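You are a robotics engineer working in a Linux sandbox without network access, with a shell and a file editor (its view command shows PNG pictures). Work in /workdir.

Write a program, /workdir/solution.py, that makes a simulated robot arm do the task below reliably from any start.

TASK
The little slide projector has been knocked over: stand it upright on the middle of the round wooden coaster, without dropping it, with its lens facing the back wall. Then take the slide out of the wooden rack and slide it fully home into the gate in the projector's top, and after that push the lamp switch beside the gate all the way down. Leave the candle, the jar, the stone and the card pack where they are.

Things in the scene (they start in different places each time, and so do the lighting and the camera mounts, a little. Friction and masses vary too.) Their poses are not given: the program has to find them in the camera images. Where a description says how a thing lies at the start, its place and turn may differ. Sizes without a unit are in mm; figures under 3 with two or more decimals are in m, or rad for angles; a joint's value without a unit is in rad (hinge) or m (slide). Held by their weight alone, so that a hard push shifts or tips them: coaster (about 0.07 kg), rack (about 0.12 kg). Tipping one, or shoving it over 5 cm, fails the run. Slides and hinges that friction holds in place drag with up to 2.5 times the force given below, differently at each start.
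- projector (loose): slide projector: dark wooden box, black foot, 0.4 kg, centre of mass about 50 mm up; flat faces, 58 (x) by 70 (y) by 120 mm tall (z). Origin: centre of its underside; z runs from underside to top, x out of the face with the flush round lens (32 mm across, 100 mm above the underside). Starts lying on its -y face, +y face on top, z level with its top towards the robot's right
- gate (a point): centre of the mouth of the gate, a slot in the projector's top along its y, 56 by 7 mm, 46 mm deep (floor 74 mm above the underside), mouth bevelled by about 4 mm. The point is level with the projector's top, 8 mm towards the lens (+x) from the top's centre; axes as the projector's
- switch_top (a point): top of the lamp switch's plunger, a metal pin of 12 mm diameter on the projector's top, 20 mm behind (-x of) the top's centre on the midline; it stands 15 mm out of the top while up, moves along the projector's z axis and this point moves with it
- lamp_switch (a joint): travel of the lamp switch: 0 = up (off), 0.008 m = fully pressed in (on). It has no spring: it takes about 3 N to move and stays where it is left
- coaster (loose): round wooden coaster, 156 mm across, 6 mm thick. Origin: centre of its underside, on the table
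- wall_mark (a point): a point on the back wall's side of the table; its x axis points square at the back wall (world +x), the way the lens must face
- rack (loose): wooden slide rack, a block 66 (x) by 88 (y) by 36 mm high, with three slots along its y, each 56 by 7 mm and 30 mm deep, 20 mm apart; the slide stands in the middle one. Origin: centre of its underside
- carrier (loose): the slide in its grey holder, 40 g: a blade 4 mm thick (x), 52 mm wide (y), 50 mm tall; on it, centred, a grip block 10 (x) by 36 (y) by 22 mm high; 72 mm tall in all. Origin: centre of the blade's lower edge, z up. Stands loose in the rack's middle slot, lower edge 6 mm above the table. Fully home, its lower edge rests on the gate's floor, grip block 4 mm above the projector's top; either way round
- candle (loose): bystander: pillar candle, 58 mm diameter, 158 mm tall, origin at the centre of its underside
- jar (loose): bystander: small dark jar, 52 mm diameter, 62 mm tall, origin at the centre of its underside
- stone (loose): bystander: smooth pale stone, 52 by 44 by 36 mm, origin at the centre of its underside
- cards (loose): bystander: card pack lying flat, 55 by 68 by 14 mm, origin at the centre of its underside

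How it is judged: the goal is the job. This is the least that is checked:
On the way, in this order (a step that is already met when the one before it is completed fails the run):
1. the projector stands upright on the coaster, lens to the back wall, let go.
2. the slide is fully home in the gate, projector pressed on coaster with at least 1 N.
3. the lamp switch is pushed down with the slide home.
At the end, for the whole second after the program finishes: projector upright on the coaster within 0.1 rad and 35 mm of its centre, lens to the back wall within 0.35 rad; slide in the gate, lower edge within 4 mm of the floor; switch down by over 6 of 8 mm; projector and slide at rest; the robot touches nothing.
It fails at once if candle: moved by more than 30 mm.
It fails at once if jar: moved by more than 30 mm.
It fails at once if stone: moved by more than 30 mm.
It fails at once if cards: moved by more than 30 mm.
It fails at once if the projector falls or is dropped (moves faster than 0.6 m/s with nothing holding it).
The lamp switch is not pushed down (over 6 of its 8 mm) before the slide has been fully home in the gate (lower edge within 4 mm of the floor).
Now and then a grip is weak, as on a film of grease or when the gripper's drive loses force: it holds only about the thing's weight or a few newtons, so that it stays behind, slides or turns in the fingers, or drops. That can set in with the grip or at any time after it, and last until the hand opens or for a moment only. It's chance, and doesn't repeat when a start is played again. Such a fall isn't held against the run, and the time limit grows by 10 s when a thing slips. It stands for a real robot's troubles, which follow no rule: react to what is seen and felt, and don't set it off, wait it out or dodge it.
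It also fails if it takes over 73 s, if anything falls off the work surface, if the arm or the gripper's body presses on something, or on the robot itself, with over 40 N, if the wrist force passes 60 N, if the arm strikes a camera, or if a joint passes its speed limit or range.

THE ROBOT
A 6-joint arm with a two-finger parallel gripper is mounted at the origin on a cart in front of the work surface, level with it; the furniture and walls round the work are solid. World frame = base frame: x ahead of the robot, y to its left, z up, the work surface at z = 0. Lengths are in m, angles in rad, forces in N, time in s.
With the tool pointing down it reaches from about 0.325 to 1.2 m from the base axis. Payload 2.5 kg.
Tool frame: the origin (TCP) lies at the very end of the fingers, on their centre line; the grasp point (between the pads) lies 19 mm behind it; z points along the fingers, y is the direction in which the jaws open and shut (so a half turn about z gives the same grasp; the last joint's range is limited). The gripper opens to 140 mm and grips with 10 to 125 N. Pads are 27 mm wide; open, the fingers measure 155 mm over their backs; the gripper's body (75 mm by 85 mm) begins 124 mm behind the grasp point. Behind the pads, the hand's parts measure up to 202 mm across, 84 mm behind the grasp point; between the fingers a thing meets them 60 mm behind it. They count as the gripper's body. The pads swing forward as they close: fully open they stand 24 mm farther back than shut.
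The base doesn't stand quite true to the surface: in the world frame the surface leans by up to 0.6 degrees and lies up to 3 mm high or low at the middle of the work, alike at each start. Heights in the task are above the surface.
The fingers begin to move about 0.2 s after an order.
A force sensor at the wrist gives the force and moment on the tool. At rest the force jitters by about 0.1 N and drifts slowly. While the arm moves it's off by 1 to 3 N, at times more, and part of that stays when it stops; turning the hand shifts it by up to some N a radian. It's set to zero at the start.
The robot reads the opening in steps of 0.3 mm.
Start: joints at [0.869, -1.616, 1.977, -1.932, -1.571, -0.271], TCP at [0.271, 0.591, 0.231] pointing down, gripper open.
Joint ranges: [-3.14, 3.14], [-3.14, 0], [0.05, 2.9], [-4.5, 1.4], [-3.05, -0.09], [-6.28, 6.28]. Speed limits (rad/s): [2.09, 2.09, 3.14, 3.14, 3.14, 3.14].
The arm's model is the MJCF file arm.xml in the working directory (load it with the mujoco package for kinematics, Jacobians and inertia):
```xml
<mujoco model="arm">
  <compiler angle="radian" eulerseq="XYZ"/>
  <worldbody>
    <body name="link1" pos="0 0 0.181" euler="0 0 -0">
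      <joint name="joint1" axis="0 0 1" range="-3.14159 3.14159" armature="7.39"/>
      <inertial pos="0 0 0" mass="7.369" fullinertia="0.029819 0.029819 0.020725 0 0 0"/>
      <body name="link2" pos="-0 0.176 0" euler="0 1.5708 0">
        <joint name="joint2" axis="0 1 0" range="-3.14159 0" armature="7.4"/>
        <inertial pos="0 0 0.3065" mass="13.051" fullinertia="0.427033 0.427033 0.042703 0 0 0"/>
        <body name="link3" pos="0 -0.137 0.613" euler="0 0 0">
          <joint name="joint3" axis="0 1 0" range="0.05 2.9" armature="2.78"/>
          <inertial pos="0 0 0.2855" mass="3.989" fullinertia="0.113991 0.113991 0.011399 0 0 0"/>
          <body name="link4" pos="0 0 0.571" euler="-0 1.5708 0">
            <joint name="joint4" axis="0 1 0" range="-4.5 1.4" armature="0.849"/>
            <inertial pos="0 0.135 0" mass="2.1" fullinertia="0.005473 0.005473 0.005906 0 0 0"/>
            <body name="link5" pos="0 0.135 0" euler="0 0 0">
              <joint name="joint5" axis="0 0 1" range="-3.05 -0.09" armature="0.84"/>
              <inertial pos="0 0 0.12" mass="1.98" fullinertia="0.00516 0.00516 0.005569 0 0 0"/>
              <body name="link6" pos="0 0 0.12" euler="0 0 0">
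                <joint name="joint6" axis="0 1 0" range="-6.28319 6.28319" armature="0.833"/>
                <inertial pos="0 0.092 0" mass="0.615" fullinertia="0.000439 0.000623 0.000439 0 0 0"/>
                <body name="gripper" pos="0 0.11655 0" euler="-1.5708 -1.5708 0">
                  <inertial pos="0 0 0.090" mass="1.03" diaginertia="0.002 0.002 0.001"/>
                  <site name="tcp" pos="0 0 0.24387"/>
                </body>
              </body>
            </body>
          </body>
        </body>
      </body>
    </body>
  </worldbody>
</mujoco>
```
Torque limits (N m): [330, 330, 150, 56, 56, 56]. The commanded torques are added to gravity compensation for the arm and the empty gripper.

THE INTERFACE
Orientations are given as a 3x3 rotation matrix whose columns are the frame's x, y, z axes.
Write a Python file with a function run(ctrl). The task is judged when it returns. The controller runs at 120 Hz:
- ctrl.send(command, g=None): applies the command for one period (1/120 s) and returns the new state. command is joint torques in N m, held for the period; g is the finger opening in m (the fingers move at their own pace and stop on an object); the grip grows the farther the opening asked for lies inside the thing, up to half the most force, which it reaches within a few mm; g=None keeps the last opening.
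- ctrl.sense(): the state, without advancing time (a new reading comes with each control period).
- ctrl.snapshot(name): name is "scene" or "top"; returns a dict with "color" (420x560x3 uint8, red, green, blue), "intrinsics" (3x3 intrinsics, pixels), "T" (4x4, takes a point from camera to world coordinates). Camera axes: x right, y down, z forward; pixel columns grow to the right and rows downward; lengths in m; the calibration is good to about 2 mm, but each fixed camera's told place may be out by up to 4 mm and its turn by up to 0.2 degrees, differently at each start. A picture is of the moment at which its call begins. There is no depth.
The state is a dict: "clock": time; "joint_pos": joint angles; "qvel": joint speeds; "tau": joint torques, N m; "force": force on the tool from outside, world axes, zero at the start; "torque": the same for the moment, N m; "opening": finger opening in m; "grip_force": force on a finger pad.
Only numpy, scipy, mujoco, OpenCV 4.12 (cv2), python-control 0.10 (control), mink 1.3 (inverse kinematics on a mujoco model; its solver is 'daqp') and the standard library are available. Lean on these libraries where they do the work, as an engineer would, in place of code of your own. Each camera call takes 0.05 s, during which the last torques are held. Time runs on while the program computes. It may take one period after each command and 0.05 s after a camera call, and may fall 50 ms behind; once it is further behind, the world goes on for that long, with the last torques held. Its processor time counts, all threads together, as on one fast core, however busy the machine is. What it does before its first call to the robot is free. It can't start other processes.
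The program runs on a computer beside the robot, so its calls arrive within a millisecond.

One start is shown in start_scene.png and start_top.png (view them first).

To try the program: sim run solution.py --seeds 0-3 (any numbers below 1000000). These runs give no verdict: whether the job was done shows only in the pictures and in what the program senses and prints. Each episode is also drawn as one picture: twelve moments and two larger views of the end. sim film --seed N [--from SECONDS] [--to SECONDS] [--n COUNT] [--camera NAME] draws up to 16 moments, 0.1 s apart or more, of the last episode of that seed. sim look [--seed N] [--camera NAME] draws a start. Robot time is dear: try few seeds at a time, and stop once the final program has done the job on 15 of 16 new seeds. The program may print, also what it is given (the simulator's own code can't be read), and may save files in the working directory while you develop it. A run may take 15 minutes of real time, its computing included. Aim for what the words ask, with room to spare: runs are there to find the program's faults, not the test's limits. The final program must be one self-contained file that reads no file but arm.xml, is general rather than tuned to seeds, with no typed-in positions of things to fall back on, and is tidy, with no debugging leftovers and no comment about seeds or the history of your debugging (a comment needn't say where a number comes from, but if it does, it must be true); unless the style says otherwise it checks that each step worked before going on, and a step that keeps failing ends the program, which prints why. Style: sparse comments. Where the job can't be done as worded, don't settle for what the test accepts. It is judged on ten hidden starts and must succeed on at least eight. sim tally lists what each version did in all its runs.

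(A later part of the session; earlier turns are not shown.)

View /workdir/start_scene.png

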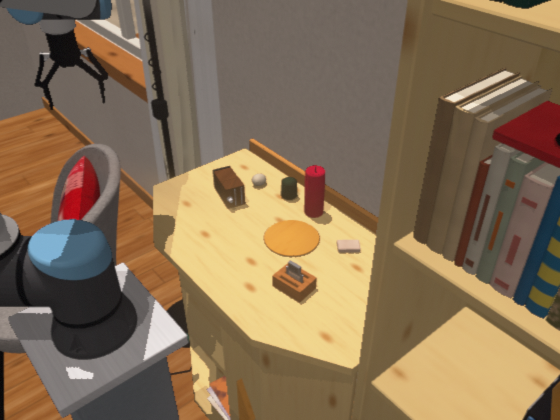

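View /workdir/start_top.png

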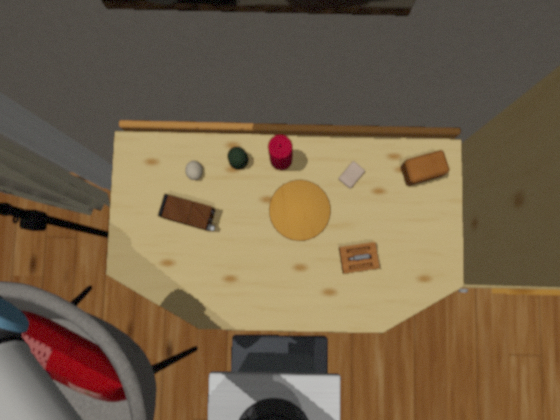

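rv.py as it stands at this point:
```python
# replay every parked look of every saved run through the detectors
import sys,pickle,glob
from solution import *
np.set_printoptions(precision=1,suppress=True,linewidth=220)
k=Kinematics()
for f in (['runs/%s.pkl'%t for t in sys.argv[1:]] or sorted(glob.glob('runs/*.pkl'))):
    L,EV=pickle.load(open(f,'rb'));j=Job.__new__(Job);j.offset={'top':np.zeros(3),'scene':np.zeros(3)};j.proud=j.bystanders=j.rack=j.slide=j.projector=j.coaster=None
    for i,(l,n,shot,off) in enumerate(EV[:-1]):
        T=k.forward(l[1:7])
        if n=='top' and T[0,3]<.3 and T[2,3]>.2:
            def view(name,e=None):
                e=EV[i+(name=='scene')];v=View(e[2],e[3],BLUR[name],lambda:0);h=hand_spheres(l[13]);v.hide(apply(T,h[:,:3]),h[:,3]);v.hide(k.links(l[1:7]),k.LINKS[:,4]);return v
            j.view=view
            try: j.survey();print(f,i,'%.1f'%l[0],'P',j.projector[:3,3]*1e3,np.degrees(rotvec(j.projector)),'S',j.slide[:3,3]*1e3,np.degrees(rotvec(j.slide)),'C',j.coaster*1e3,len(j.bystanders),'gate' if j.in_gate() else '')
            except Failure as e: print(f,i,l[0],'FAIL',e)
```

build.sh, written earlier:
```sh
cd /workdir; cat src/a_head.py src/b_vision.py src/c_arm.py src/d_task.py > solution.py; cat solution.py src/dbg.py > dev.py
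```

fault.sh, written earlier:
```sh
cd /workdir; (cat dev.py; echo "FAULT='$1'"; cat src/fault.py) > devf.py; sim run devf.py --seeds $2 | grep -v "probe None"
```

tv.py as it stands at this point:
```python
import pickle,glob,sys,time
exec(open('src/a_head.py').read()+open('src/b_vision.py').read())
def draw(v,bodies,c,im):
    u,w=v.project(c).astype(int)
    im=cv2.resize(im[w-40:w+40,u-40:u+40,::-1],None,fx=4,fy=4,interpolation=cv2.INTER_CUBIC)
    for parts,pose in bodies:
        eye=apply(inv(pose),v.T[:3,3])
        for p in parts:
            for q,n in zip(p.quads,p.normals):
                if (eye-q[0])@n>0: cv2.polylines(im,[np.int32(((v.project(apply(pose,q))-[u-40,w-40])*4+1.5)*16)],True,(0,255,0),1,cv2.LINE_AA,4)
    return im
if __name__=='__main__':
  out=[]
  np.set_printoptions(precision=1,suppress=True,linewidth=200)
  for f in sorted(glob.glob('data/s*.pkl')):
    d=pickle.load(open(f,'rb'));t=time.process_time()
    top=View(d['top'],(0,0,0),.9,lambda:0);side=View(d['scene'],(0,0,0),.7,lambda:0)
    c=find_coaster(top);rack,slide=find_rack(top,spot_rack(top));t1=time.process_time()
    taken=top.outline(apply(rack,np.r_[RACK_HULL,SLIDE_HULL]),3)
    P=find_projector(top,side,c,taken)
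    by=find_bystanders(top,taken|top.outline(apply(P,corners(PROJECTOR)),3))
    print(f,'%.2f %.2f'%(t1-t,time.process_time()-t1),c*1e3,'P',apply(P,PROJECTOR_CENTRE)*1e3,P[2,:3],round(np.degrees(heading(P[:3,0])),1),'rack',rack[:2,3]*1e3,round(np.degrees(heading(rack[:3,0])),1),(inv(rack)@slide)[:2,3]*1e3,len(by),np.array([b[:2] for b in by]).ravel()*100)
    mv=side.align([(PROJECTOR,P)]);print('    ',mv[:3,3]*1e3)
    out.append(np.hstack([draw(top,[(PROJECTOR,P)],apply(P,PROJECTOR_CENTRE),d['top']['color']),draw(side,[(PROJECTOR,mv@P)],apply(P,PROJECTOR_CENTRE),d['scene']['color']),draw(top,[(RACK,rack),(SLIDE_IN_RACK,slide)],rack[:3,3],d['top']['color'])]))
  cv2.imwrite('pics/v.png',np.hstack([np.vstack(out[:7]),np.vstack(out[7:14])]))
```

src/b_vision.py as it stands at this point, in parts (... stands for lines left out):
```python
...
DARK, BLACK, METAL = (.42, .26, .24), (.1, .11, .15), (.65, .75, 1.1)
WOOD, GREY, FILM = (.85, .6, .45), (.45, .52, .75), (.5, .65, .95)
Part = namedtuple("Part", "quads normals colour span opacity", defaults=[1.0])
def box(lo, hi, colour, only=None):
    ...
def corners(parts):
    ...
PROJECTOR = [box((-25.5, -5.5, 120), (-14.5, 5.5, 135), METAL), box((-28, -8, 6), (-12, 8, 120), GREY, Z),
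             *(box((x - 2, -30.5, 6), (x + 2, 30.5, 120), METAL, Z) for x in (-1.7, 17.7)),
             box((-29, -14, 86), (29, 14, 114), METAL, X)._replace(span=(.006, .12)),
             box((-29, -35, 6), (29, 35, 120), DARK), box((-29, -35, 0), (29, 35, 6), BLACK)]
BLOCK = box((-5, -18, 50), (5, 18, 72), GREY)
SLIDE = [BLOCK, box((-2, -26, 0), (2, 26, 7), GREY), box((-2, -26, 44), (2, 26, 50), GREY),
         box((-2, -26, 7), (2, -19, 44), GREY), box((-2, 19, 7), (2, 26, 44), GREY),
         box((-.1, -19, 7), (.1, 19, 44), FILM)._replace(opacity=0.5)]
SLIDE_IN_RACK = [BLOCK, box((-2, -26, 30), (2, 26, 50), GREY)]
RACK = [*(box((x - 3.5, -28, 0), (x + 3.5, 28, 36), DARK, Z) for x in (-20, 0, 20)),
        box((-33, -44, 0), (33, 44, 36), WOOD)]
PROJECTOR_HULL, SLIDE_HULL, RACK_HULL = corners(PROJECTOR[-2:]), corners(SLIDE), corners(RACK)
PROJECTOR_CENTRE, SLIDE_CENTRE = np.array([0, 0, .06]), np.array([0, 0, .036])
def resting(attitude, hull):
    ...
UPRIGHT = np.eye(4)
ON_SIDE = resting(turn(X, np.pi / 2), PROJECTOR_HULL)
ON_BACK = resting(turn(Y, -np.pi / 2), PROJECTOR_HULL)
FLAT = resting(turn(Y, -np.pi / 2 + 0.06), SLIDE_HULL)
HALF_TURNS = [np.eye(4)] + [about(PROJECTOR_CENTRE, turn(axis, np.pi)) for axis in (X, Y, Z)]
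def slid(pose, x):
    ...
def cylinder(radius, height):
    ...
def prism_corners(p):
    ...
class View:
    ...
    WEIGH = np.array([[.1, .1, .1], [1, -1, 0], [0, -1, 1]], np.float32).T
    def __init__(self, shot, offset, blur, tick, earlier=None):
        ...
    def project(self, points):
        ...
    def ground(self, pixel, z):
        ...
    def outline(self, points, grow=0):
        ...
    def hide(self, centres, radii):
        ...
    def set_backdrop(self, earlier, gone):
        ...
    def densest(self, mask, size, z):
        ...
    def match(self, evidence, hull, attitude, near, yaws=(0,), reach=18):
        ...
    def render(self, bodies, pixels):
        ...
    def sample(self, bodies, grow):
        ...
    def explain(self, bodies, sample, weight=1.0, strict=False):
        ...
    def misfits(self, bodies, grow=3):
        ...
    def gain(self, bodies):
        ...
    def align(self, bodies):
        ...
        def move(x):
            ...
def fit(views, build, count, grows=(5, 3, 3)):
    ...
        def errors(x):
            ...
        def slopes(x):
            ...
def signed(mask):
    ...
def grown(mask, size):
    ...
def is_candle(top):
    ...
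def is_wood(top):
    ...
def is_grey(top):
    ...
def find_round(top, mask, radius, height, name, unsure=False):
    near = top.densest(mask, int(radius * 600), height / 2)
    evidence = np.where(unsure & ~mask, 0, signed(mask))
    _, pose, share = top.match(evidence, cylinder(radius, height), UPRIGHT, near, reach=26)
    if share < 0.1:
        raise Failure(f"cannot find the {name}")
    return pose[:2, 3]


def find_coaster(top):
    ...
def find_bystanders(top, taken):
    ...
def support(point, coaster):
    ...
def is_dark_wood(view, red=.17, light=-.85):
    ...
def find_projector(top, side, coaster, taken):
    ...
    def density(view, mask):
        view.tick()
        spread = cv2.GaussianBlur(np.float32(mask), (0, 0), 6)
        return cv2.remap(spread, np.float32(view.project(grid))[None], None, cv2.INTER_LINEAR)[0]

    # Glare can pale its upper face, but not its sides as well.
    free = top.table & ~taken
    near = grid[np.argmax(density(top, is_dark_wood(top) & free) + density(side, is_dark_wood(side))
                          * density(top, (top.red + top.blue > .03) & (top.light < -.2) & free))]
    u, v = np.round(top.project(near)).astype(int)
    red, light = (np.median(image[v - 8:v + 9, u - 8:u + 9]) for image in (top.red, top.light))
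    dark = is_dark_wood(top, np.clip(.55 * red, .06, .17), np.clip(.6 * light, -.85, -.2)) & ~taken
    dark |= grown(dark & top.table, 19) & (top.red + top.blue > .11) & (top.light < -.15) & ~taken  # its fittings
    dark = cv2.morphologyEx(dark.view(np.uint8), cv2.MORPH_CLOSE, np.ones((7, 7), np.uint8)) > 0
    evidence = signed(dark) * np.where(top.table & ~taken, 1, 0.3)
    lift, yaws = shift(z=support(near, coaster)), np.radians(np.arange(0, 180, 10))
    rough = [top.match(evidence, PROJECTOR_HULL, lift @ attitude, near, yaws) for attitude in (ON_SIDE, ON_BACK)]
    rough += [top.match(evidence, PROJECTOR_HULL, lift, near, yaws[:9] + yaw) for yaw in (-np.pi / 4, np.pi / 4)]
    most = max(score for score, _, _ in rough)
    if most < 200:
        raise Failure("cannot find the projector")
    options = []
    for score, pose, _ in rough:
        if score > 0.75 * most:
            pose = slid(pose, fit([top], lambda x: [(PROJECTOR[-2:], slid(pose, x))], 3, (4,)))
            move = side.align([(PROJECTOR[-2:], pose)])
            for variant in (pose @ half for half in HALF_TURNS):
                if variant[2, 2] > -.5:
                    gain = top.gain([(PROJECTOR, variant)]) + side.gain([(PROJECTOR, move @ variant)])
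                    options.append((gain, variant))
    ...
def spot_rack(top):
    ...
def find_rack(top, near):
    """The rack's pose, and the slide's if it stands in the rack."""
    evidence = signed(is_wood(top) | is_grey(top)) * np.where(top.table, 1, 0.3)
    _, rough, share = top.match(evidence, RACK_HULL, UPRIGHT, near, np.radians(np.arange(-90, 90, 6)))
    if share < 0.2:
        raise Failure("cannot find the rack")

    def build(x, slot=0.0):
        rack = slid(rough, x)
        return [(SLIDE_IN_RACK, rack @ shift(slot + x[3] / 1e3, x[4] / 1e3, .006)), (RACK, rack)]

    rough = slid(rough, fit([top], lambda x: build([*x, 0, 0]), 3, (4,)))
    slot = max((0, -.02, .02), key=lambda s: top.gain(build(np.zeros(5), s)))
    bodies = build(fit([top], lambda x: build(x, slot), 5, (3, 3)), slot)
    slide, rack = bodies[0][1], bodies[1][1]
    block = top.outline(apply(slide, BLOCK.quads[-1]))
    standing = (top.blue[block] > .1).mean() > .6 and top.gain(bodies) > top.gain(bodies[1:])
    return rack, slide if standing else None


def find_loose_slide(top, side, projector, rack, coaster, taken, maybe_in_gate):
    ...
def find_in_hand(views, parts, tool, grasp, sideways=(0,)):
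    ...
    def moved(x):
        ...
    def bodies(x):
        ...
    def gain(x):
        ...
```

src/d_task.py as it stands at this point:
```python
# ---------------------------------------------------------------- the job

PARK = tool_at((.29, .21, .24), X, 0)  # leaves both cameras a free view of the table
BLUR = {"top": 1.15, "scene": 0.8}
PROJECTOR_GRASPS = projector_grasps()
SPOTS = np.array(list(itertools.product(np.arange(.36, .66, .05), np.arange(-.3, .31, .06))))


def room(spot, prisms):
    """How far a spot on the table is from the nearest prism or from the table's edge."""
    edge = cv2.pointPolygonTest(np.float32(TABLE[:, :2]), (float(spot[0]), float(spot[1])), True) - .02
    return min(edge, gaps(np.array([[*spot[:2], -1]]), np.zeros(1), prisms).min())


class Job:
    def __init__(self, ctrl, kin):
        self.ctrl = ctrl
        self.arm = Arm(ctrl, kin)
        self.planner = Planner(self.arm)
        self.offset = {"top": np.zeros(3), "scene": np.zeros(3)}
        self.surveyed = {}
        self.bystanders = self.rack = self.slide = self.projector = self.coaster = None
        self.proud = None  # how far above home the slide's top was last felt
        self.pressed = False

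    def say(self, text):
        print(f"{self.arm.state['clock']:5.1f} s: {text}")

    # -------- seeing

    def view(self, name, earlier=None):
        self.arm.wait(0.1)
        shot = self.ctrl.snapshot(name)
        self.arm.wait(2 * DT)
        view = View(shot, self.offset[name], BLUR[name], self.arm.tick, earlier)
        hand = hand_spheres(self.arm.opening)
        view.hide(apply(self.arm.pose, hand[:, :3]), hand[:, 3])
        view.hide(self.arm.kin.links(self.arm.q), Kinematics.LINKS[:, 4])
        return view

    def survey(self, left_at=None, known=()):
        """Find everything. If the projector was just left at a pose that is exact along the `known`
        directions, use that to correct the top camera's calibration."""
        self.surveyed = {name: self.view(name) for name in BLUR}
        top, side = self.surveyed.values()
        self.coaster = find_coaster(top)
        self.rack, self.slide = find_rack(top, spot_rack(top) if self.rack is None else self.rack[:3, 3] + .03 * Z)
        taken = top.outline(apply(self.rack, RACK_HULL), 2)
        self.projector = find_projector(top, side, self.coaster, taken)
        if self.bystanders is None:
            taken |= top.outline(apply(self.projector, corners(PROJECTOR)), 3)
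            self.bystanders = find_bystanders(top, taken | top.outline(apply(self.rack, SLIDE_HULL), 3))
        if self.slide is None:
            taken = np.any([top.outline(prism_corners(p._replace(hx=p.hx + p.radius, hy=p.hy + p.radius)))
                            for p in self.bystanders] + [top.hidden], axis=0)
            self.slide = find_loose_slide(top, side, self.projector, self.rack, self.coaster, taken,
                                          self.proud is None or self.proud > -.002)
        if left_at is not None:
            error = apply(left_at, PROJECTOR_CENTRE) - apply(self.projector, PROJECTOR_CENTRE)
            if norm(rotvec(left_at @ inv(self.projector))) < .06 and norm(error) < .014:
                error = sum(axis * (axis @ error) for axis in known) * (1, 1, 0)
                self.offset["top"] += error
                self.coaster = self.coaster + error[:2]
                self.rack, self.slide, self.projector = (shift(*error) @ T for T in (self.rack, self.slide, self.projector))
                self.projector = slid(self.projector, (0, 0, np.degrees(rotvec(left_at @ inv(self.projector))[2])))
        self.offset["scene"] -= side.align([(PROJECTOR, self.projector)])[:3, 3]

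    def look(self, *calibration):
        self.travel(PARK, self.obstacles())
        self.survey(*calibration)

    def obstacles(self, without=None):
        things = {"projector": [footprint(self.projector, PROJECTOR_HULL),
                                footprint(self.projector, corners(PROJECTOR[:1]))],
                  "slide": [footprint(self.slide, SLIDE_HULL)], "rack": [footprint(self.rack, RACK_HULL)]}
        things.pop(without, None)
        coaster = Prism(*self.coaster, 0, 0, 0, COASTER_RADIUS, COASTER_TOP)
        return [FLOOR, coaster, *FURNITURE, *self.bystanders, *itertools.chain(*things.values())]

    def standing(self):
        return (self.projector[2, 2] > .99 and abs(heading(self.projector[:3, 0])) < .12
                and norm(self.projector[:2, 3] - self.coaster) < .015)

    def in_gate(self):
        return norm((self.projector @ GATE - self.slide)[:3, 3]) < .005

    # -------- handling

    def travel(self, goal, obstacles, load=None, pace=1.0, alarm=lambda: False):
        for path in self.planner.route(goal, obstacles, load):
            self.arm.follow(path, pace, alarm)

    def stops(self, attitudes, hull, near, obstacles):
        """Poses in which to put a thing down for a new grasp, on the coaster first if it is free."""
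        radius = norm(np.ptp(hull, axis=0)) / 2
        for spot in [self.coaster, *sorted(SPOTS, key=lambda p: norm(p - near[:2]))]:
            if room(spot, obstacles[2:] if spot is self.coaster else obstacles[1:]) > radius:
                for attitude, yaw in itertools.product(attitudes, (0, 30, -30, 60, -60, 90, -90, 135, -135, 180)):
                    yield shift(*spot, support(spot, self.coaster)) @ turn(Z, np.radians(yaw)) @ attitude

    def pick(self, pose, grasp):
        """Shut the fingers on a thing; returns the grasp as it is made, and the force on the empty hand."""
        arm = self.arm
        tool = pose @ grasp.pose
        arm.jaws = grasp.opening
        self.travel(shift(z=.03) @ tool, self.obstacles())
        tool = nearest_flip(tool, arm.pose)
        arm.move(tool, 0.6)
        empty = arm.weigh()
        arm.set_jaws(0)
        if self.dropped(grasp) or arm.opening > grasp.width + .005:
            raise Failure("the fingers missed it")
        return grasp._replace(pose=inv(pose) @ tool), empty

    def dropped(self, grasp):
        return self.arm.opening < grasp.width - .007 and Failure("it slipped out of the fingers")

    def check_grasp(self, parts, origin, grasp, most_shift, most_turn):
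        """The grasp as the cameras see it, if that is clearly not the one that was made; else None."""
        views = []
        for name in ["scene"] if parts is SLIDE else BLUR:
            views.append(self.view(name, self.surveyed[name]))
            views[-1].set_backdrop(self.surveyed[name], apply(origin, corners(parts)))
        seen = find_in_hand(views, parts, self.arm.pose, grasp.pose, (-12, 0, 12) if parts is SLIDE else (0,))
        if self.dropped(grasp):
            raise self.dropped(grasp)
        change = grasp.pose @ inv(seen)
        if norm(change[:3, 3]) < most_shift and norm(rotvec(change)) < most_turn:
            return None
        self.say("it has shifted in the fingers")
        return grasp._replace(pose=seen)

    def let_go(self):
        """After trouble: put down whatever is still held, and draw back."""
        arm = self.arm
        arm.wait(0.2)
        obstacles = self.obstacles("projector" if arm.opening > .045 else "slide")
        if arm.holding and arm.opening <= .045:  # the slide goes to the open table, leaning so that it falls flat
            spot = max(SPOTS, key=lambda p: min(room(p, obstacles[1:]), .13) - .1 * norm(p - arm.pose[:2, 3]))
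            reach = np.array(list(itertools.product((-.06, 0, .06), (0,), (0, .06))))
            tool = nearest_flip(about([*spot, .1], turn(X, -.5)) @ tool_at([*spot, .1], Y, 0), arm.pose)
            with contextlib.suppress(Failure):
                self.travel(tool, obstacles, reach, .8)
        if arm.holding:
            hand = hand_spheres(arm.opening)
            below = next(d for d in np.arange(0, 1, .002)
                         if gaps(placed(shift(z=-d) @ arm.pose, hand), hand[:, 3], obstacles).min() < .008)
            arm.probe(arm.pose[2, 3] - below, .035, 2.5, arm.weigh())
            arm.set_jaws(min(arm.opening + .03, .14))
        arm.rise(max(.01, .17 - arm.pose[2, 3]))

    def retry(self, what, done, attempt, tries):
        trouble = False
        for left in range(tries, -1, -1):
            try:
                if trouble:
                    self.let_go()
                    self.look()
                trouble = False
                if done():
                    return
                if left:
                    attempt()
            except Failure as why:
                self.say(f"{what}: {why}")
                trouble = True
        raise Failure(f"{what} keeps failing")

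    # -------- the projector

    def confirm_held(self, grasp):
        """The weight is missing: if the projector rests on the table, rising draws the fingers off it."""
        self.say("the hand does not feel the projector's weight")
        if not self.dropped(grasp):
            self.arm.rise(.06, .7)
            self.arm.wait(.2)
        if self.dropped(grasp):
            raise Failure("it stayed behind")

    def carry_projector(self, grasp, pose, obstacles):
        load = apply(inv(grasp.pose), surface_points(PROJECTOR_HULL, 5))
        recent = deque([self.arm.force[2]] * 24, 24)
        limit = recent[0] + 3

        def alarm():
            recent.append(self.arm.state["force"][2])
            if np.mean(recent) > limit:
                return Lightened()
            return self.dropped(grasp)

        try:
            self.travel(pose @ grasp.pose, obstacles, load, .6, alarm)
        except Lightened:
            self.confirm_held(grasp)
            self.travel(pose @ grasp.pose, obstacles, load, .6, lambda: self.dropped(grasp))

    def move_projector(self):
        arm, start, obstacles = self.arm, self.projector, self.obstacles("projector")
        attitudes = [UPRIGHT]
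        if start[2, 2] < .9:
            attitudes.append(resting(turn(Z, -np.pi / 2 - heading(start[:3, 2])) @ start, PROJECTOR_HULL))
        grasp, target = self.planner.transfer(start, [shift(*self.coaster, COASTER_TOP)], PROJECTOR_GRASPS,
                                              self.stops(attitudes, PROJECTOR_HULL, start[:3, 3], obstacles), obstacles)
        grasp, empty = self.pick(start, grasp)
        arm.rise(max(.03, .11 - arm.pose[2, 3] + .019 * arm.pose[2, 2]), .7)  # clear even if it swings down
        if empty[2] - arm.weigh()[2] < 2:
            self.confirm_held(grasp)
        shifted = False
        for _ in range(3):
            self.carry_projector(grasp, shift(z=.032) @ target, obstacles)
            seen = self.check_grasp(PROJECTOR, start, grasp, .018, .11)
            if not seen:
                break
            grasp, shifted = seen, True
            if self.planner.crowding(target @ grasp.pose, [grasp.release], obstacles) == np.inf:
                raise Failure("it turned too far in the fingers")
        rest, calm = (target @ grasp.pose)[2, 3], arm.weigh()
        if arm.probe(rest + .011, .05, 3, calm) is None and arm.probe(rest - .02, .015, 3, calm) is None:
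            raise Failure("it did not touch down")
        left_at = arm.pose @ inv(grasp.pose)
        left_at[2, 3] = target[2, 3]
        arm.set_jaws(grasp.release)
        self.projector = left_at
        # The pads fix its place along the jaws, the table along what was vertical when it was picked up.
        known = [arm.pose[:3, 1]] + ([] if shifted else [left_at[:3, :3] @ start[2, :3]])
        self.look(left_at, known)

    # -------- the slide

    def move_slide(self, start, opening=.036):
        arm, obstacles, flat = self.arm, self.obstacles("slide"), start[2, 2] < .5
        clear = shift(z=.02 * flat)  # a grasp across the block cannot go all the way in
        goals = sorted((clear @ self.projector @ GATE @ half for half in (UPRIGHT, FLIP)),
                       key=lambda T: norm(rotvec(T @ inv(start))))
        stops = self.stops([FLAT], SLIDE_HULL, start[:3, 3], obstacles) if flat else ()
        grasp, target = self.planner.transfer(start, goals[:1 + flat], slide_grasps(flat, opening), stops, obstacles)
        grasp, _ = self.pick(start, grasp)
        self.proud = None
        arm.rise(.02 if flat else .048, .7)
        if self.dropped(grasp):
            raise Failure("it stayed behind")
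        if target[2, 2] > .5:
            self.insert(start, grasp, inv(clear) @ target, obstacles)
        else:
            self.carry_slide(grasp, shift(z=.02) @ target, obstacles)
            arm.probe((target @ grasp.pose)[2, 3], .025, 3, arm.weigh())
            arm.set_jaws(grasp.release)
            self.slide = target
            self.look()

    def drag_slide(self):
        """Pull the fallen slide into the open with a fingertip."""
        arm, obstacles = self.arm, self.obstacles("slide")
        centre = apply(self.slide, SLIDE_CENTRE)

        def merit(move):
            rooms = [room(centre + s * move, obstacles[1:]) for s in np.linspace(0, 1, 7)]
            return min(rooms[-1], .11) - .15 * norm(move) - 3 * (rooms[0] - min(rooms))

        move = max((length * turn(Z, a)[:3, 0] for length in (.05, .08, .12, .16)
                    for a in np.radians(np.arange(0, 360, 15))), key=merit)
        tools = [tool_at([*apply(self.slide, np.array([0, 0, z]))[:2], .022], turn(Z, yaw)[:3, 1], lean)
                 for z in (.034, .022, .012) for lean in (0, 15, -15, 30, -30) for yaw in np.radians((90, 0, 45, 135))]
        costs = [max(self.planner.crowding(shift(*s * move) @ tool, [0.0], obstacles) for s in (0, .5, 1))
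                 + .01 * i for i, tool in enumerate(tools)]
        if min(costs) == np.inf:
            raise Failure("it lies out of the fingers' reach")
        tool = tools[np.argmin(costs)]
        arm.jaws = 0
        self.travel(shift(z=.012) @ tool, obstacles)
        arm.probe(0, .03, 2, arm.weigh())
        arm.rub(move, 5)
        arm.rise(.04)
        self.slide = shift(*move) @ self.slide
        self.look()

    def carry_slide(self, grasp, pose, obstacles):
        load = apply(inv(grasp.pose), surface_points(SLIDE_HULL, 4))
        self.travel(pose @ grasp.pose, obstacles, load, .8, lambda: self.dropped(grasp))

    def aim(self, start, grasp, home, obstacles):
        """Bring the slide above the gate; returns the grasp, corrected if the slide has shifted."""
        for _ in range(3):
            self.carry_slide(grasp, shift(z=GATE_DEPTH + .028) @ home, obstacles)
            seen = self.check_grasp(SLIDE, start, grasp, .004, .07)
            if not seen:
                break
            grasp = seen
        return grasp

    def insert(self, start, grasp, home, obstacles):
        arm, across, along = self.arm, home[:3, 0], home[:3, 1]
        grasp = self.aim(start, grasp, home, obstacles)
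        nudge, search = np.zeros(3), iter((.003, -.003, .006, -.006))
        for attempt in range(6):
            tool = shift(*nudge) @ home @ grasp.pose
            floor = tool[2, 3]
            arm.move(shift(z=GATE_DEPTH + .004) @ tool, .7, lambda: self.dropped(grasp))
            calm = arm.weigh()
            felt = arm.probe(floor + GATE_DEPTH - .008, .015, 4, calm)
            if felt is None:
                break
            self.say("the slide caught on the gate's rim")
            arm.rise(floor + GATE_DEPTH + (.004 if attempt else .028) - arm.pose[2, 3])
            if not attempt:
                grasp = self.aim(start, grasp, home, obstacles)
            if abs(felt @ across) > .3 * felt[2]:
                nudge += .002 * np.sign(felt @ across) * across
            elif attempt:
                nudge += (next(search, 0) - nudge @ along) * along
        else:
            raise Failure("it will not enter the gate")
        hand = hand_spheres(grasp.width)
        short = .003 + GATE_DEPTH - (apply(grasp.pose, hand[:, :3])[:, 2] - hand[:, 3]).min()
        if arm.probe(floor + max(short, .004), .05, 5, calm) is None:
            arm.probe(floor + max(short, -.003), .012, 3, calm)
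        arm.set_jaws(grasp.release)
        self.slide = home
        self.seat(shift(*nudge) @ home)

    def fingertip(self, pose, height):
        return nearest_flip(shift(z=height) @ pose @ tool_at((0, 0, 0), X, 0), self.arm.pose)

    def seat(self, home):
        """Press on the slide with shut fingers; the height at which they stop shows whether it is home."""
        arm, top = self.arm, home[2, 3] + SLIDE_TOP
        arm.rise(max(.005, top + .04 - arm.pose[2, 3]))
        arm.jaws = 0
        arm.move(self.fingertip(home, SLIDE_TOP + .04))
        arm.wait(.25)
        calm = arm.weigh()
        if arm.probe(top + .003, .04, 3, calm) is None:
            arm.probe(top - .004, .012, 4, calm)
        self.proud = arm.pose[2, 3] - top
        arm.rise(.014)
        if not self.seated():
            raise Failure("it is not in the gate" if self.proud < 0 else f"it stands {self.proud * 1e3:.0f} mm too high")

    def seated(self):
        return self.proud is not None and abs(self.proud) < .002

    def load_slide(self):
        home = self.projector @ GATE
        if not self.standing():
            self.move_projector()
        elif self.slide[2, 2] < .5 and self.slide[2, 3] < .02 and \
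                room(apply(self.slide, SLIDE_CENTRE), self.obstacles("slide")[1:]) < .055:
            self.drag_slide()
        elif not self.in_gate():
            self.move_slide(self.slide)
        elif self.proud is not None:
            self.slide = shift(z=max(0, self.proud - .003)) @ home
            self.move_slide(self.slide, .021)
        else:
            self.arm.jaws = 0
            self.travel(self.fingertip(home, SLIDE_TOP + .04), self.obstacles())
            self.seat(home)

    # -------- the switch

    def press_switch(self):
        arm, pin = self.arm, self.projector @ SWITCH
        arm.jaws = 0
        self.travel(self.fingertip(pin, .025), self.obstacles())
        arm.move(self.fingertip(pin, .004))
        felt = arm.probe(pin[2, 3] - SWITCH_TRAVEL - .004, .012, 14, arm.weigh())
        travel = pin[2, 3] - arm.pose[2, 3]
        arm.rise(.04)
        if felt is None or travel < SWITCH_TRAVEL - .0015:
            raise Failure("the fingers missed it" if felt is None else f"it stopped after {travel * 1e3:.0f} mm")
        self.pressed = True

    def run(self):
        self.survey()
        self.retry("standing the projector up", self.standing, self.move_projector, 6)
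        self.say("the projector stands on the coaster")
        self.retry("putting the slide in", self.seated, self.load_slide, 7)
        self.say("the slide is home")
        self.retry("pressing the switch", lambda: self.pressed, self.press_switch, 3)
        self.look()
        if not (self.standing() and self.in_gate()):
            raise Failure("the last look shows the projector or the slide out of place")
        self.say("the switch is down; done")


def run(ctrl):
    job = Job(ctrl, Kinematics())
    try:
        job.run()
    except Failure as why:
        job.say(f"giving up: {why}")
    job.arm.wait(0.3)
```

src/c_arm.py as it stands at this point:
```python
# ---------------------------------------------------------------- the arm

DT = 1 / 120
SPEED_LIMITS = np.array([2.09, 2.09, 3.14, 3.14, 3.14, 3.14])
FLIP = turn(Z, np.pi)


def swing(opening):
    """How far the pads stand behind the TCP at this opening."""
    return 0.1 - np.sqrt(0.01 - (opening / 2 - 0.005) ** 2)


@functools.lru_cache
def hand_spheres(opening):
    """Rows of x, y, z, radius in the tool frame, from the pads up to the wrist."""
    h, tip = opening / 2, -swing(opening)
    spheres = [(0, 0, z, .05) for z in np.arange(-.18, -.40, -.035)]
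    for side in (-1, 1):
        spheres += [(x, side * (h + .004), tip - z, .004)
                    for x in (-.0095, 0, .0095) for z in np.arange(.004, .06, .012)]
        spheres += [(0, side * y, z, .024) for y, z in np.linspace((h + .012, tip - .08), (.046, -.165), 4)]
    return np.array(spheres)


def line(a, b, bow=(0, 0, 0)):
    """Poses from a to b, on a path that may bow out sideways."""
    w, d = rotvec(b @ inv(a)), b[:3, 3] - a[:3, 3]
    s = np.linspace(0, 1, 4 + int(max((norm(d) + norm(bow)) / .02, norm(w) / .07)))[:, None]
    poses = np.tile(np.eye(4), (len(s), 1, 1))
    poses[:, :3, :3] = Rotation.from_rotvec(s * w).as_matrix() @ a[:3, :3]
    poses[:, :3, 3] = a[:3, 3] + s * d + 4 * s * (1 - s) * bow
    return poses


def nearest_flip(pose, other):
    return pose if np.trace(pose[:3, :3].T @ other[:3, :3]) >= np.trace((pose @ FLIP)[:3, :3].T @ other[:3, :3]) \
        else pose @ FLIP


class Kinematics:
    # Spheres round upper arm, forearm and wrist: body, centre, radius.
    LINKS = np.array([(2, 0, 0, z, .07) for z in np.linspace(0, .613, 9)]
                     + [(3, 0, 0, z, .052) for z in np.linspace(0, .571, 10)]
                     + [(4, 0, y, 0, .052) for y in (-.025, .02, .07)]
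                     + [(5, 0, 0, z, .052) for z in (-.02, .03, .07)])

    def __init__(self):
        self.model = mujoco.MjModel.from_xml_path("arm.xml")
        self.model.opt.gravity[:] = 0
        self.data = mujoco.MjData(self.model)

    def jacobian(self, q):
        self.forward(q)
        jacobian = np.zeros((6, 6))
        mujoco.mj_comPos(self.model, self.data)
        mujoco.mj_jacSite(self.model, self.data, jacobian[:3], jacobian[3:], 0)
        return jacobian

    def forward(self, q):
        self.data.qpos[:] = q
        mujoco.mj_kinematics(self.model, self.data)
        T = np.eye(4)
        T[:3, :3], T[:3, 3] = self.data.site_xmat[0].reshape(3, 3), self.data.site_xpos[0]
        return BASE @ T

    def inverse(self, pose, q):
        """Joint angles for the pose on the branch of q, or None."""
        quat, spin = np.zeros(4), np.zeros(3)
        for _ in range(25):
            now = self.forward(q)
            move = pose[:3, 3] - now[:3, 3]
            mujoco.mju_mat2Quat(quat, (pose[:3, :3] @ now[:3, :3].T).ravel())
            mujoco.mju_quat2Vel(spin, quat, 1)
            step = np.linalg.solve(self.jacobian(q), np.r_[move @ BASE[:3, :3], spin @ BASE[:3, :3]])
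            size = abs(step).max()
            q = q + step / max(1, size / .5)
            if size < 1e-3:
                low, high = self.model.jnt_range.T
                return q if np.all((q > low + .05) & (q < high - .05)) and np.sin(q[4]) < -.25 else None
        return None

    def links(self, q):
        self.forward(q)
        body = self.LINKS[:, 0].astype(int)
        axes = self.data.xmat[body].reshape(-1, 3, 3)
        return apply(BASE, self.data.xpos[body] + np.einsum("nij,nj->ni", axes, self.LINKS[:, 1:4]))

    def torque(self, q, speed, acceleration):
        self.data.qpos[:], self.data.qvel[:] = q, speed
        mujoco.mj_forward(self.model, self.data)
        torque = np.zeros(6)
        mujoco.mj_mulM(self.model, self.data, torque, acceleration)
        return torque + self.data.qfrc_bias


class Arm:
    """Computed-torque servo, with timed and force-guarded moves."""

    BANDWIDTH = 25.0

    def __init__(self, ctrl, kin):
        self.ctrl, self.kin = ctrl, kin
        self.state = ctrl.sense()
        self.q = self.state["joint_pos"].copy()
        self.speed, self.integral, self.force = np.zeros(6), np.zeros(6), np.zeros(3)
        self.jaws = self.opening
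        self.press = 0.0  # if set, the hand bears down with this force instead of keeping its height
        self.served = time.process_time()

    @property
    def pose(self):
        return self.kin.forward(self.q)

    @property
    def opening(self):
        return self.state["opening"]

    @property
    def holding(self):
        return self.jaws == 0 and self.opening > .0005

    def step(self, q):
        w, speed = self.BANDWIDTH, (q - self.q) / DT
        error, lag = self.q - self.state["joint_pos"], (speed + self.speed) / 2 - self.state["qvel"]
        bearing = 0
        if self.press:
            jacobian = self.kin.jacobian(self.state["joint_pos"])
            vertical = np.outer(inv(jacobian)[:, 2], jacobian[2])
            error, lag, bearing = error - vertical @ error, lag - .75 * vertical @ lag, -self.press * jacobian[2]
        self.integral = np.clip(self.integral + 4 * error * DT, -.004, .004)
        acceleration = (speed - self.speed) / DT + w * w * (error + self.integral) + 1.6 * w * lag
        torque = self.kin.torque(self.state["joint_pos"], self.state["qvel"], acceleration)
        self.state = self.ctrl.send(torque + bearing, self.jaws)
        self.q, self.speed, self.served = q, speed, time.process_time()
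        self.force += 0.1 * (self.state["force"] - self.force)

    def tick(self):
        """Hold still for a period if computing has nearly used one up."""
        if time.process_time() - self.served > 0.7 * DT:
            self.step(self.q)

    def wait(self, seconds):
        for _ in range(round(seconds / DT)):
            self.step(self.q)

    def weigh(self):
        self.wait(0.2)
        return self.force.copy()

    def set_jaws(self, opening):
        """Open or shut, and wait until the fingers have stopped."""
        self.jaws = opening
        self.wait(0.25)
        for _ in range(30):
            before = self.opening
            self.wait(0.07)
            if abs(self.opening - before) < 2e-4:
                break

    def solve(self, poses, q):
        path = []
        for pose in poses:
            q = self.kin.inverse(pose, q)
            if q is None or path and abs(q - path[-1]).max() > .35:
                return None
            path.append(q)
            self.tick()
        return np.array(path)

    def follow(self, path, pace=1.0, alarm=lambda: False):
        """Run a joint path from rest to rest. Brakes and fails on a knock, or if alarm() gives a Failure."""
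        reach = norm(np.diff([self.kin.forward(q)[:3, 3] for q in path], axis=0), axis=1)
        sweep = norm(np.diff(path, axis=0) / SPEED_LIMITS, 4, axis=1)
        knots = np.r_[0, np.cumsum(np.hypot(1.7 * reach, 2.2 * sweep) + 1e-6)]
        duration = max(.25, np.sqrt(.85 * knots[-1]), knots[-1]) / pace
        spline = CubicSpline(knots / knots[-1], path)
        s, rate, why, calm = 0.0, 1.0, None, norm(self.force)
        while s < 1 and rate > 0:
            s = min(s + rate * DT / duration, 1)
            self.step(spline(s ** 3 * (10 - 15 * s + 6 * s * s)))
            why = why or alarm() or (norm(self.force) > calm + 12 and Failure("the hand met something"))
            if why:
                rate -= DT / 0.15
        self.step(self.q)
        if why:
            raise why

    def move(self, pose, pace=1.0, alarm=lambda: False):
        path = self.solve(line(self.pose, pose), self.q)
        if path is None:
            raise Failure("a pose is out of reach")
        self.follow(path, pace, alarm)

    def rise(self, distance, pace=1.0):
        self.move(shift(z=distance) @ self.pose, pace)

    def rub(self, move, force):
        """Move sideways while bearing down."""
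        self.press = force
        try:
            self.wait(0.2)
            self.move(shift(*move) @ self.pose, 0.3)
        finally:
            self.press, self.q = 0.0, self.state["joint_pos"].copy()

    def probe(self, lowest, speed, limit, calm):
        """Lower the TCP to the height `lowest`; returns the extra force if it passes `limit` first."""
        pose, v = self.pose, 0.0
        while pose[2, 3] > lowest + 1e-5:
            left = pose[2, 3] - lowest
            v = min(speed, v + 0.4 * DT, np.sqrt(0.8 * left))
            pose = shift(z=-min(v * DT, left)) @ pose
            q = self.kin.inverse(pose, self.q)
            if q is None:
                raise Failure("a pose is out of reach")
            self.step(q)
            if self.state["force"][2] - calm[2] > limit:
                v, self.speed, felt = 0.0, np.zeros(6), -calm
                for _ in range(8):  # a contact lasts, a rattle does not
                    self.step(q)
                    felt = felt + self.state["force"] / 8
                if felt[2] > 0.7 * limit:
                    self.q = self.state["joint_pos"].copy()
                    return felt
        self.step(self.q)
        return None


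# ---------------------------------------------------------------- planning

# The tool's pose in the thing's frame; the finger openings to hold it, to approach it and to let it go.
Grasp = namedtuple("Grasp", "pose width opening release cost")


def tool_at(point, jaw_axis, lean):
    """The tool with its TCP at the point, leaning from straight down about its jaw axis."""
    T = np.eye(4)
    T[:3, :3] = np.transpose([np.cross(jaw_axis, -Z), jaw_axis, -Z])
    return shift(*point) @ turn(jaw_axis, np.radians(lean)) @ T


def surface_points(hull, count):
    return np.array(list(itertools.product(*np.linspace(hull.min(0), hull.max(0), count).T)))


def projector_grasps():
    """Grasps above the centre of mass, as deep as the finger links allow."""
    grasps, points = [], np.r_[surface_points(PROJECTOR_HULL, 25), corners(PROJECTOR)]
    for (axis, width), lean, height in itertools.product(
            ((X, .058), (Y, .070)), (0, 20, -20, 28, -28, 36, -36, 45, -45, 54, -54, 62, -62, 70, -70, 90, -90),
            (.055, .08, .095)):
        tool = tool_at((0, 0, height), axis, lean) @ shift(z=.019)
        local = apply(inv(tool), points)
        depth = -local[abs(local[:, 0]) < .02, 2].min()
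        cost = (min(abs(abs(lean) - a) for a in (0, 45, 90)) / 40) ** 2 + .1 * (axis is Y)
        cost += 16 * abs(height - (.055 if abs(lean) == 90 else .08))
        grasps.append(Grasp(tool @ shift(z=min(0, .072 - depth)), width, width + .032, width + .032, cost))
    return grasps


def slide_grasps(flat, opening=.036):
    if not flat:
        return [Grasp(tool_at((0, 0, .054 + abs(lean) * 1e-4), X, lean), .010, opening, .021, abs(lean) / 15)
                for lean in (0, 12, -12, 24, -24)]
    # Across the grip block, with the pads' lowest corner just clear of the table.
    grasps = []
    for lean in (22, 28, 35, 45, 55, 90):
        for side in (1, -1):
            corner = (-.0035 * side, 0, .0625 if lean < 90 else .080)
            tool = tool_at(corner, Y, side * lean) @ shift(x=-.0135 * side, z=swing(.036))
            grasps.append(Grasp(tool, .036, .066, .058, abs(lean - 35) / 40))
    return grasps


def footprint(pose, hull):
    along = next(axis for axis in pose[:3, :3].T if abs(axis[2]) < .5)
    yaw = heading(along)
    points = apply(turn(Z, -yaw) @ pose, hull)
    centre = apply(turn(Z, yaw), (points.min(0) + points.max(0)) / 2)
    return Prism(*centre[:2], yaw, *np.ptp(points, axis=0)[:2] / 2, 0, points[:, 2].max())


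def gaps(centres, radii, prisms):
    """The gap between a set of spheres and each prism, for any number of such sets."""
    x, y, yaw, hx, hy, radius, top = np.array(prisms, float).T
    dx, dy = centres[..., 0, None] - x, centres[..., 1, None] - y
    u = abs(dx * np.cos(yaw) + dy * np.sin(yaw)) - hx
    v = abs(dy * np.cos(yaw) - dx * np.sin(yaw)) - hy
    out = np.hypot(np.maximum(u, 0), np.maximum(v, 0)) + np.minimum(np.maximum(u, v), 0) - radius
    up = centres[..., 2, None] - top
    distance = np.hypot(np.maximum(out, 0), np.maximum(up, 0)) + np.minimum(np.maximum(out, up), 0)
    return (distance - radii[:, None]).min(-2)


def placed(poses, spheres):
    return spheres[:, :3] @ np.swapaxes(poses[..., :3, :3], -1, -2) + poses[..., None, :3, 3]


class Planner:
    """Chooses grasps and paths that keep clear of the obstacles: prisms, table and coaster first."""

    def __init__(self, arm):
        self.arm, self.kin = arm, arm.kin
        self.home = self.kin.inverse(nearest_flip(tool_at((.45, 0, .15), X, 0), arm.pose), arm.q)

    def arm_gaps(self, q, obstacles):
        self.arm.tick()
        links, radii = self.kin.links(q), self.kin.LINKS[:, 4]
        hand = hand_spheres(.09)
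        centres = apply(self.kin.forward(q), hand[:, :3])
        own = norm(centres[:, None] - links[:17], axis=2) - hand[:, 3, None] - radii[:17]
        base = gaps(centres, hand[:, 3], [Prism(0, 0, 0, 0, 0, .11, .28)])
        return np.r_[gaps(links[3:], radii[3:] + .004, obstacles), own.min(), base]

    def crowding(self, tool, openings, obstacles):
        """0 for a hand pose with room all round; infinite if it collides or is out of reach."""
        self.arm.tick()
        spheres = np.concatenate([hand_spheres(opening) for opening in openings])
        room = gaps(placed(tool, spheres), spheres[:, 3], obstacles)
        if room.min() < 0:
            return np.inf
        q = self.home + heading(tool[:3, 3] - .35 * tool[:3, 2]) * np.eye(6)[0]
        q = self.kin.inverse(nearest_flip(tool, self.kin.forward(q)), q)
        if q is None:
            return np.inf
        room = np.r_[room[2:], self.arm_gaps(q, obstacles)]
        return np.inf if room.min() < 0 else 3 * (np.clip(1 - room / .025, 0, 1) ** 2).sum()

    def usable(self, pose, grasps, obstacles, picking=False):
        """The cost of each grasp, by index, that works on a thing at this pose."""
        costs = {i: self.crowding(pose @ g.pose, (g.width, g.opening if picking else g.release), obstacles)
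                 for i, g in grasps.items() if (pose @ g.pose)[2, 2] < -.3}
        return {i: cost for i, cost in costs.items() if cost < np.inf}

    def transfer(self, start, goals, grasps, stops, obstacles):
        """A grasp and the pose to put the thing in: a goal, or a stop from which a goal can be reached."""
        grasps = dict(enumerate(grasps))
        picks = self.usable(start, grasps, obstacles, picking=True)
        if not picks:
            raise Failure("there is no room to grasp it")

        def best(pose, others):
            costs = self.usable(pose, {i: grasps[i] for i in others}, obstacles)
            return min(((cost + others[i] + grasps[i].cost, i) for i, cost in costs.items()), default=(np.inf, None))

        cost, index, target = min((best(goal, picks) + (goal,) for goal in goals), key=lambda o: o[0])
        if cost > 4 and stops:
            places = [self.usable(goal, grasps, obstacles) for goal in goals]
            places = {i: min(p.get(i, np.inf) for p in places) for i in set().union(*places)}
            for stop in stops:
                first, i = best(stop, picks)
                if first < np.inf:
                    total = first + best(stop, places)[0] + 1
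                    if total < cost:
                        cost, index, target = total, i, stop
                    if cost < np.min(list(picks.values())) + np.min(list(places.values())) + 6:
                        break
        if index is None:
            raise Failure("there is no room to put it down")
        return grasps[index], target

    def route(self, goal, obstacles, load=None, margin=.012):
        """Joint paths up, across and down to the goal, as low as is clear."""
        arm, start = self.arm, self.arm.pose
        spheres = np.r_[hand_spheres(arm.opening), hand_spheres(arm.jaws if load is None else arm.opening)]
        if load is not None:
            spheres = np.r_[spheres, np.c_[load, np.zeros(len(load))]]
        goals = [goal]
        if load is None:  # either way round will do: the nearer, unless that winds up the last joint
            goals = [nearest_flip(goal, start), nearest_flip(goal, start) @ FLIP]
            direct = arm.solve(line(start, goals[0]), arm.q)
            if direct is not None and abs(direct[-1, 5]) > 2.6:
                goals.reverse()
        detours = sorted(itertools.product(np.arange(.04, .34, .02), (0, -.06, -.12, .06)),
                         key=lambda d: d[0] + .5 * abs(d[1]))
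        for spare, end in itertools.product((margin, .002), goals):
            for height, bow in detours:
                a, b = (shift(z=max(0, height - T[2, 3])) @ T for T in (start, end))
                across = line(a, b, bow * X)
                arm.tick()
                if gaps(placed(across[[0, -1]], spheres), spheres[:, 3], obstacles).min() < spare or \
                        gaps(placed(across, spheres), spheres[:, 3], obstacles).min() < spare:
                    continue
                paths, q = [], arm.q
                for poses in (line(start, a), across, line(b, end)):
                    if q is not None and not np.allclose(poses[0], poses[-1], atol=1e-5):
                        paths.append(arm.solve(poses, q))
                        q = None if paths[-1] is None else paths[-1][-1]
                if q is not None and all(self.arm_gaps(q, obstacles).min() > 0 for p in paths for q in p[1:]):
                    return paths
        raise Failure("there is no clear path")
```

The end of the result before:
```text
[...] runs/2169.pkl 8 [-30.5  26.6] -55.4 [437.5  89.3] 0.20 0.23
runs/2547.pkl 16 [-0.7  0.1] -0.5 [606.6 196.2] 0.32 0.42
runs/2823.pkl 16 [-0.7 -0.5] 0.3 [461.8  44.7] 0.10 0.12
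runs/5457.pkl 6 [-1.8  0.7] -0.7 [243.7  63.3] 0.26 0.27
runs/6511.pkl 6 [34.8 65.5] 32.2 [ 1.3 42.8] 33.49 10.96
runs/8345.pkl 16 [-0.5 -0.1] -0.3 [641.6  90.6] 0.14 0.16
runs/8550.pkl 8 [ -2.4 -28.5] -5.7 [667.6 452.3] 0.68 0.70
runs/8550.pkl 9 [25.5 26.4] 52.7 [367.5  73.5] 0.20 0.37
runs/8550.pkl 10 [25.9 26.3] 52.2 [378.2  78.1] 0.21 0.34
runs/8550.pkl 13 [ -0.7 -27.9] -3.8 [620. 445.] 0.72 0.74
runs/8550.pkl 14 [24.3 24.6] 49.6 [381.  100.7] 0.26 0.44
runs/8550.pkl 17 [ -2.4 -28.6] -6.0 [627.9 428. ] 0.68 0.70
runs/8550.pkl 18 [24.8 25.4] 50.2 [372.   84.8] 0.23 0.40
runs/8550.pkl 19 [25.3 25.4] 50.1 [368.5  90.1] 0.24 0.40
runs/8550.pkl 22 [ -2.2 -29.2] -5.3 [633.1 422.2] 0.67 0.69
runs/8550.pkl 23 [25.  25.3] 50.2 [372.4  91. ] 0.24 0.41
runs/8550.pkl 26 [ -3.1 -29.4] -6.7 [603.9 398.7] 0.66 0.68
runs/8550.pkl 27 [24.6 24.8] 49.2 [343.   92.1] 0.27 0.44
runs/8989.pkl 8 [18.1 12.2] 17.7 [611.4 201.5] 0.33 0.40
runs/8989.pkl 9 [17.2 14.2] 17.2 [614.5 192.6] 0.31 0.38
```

```bash
cd /workdir; python - <<'E'
s=open('src/b_vision.py').read()
s=s.replace("if share < 0.1:","if share < -0.4:").replace("if share < 0.2:","if share < -0.1:")
s=s.replace("""                    options.append((gain, variant))""","""                    as_at_start = variant[2, 1] > .9 and variant[1, 2] < 0
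                    options.append((gain + 100 * as_at_start, variant))""")
open('src/b_vision.py','w').write(s)
s=open('src/d_task.py').read()
s=s.replace('''        self.say("it has shifted in the fingers")
''','''        without, with_it = views[-1].misfits([(parts, self.arm.pose @ inv(seen))])
        if parts is SLIDE and with_it > .52 * without:
            raise Failure("cannot make out how it sits in the fingers")
        self.say("it has shifted in the fingers")
''')
s=s.replace('''            self.slide = shift(z=max(0, self.proud - .003)) @ home
            self.move_slide(self.slide, .021)
''','''            self.pull_slide(shift(z=max(0, self.proud - .003)) @ home)
''')
s=s.replace("def move_slide(self, start, opening=.036):\n        arm, obstacles, flat = self.arm, self.obstacles(\"slide\"), start[2, 2] < .5","def move_slide(self):\n        arm, start, obstacles, flat = self.arm, self.slide, self.obstacles(\"slide\"), self.slide[2, 2] < .5").replace("slide_grasps(flat, opening)","slide_grasps(flat)").replace("self.move_slide(self.slide)","self.move_slide()")
s=s.replace('''    def drag_slide(''','''    def pull_slide(self, pose):
        """Take a jammed slide out of the gate and lay it on the table, for a fresh grasp."""
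        self.slide, self.proud = pose, None
        grasp = slide_grasps(flat=False)[0]
        self.pick(pose, grasp._replace(opening=grasp.release))
        self.arm.rise(GATE_DEPTH, .5)
        self.let_go()
        self.look()

    def drag_slide(''')
open('src/d_task.py','w').write(s)
s=open('src/c_arm.py').read()
s=s.replace("def slide_grasps(flat, opening=.036):","def slide_grasps(flat):").replace(".010, opening, .021",".010, .036, .021")
open('src/c_arm.py','w').write(s)
E
sh build.sh; OMP_NUM_THREADS=1 python offl.py | tail -n 22; python rv.py | grep -c FAIL; python rv.py | grep FAIL; sh fault.sh jam 0 | tail -n +8
```

```text
data/s114.pkl 0.6 0.6 4.3 lean 45 [  0.  -13.4  66.6] direct [0. 0.] [array([479.7, -95.7,  97.3])] slide lean 0 0.0
data/s115.pkl 0.7 0.7 4.0 lean 45 [  0.  -13.4  66.6] direct [0. 0.] [array([488. ,  -8.4,  97.3])] slide lean 0 0.0
data/s116.pkl 0.6 0.7 3.7 lean 54 [  0.  -15.4  68.8] direct [1.4 2.7] [array([409.2,  93.5,  97.5])] slide lean 0 0.0
data/s117.pkl 0.6 0.6 3.4 lean 62 [  0.  -16.8  46.1] direct [0. 0.] [array([518.5,  26.9,  85.2])] slide lean 0 0.0
data/s118.pkl 0.6 0.6 3.8 lean 54 [ -0.  -15.4  83.8] direct [1.4 0. ] [array([518.1,  32.2, 105.3])] slide lean 0 0.0
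data/s119.pkl 0.6 0.7 3.6 lean 45 [  0.  -13.4  66.6] direct [0.  2.1] [array([521.8,  94.7,  97.1])] slide lean 0 0.0
data/s120.pkl 0.6 0.6 4.2 lean 45 [  0.  -13.4  66.6] direct [0. 0.] [array([455.9, -55.9,  97.3])] slide lean 0 0.0
data/s121.pkl 0.6 0.6 3.9 lean 70 [ -0.  -17.9  48.5] direct [1.9 0. ] [array([525.2, -31.7,  85.8])] slide lean 0 0.0
data/s122.pkl 0.6 0.7 4.1 lean 45 [  0.  -13.4  66.6] direct [0. 0.] [array([497.7,  -1.3,  97.1])] slide lean 0 0.0
data/s123.pkl 0.6 0.7 4.1 lean 45 [  0.  -13.4  66.6] direct [0. 0.] [array([543.6, -38.7,  97.3])] slide lean 0 0.0
data/s124.pkl 0.6 0.6 3.7 lean 62 [  0.  -16.8  71.1] direct [0.3 0. ] [array([594.2, 144.8,  97.7])] slide lean 0 0.0
data/s125.pkl 0.6 0.6 3.8 lean 45 [  0.  -13.4  66.6] direct [0. 0.] [array([485.3,  98.6,  97.3])] slide lean 0 0.0
data/s126.pkl 0.6 0.6 3.7 lean 54 [  0.  -15.4  68.8] direct [0. 0.] [array([518.6,  68.1,  97.2])] slide lean 0 0.0
data/s127.pkl 0.6 0.6 3.9 lean 70 [  0.  -17.9  73.5] direct [0.2 0. ] [array([490.8,  30.6,  98.8])] slide lean 0 0.0
data/s128.pkl 0.6 0.6 3.7 lean 70 [  0.  -17.9  48.5] direct [0. 0.] [array([536.9, -38.3,  85.8])] slide lean 0 0.1
data/s129.pkl 0.6 0.6 3.7 lean 70 [  0.  -17.9  48.5] direct [0.1 1.6] [array([445.1,  46. ,  85.8])] slide lean 0 0.0
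data/s130.pkl 0.6 0.6 3.6 lean 70 [  0.  -17.9  48.5] direct [0.3 0. ] [array([499.2,   1.9,  85.8])] slide lean 0 0.0
data/s131.pkl 0.6 0.6 4.2 lean 45 [ -0.  -13.4  66.6] direct [0. 0.] [array([512.9, -41.8,  97.1])] slide lean 0 0.0
data/s132.pkl 0.6 0.7 4.1 lean 45 [  0.  -13.4  66.6] direct [0. 0.] [array([506.5,   2.2,  97.3])] slide lean 0 0.0
data/s133.pkl 0.6 0.6 3.6 lean 70 [  0.  -17.9  73.5] direct [0.3 0. ] [array([513.8,  54.4,  98.8])] slide lean 0 0.0
data/s134.pkl 0.6 0.6 3.8 lean 70 [  0.  -17.9  73.5] direct [2.1 0. ] [array([535.3,  26.2,  98.8])] slide lean 0 0.0
data/s135.pkl 0.6 0.6 3.7 lean 45 [  0.  -13.4  66.6] direct [0. 0.] [array([476.3, -13.8,  97.1])] slide lean 0 0.0
0
       11.9 survey P [518.2 -79.6   6. ] r[0. 0. 0.] S [ 522.3 -345.3    6. ] r[ 0.   0.  11.7] C [515.7 -80.3] off [-2.2 -0.9  0. ] [-0.5 -1.3 -1.8]
     11.9 s: the projector stands on the coaster
       11.9 transfer lean 0 tcp [ 0.  0. 54.] w 0.010 -> [526.2 -79.6  80. ] r[0. 0. 0.]
       19.3 probe [-1.   1.3  4. ] left 0.8
       21.7 probe [-0.1 -0.3  3. ] left 14.2
     21.9 s: putting the slide in: it stands 17 mm too high
       24.1 survey P [518.  -79.4   6. ] r[0.  0.  0.2] S [526.  -79.4  80. ] r[0.  0.  0.2] C [515.7 -80.3] off [-2.2 -0.9  0. ] [-0.8 -1.2 -1.9]
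       31.2 probe [-0.   0.2  1.8] left 32.4
       34.4 survey P [518.2 -79.6   6. ] r[ 0.   0.  -0.2] S [479.   80.8   2. ] r[-34.4 -81.6 -36.5] C [515.7 -80.3] off [-2.2 -0.9  0. ] [-0.5 -1.3 -1.8]
       34.4 transfer lean 22 tcp [ 8.7  0.  56.7] w 0.036 -> [526.2 -79.6 100. ] r[ 0.   0.  -0.2]
       41.1 find_in_hand [ 1.5 -0.  -1.2] r[-0.  -0.1  0. ]
       43.8 probe [-0.1  0.   3.1] left 2.9
       47.5 probe [0.  0.5 4.1] left 3.9
     47.7 s: the slide is home
       49.7 probe [-1.9  1.2 10.8] left 3.8
       51.6 survey P [518.3 -80.    6. ] r[ 0.   0.  -0.2] S [526.3 -80.   80. ] r[ 0.   0.  -0.2] C [515.7 -80.3] off [-2.2 -0.9  0. ] [-0.7 -1.5 -2.2]
     51.6 s: the switch is down; done
    tag 8550 late []
seed 0 drawn, picture: /workdir/pics/film_74_0.png
1 run
```

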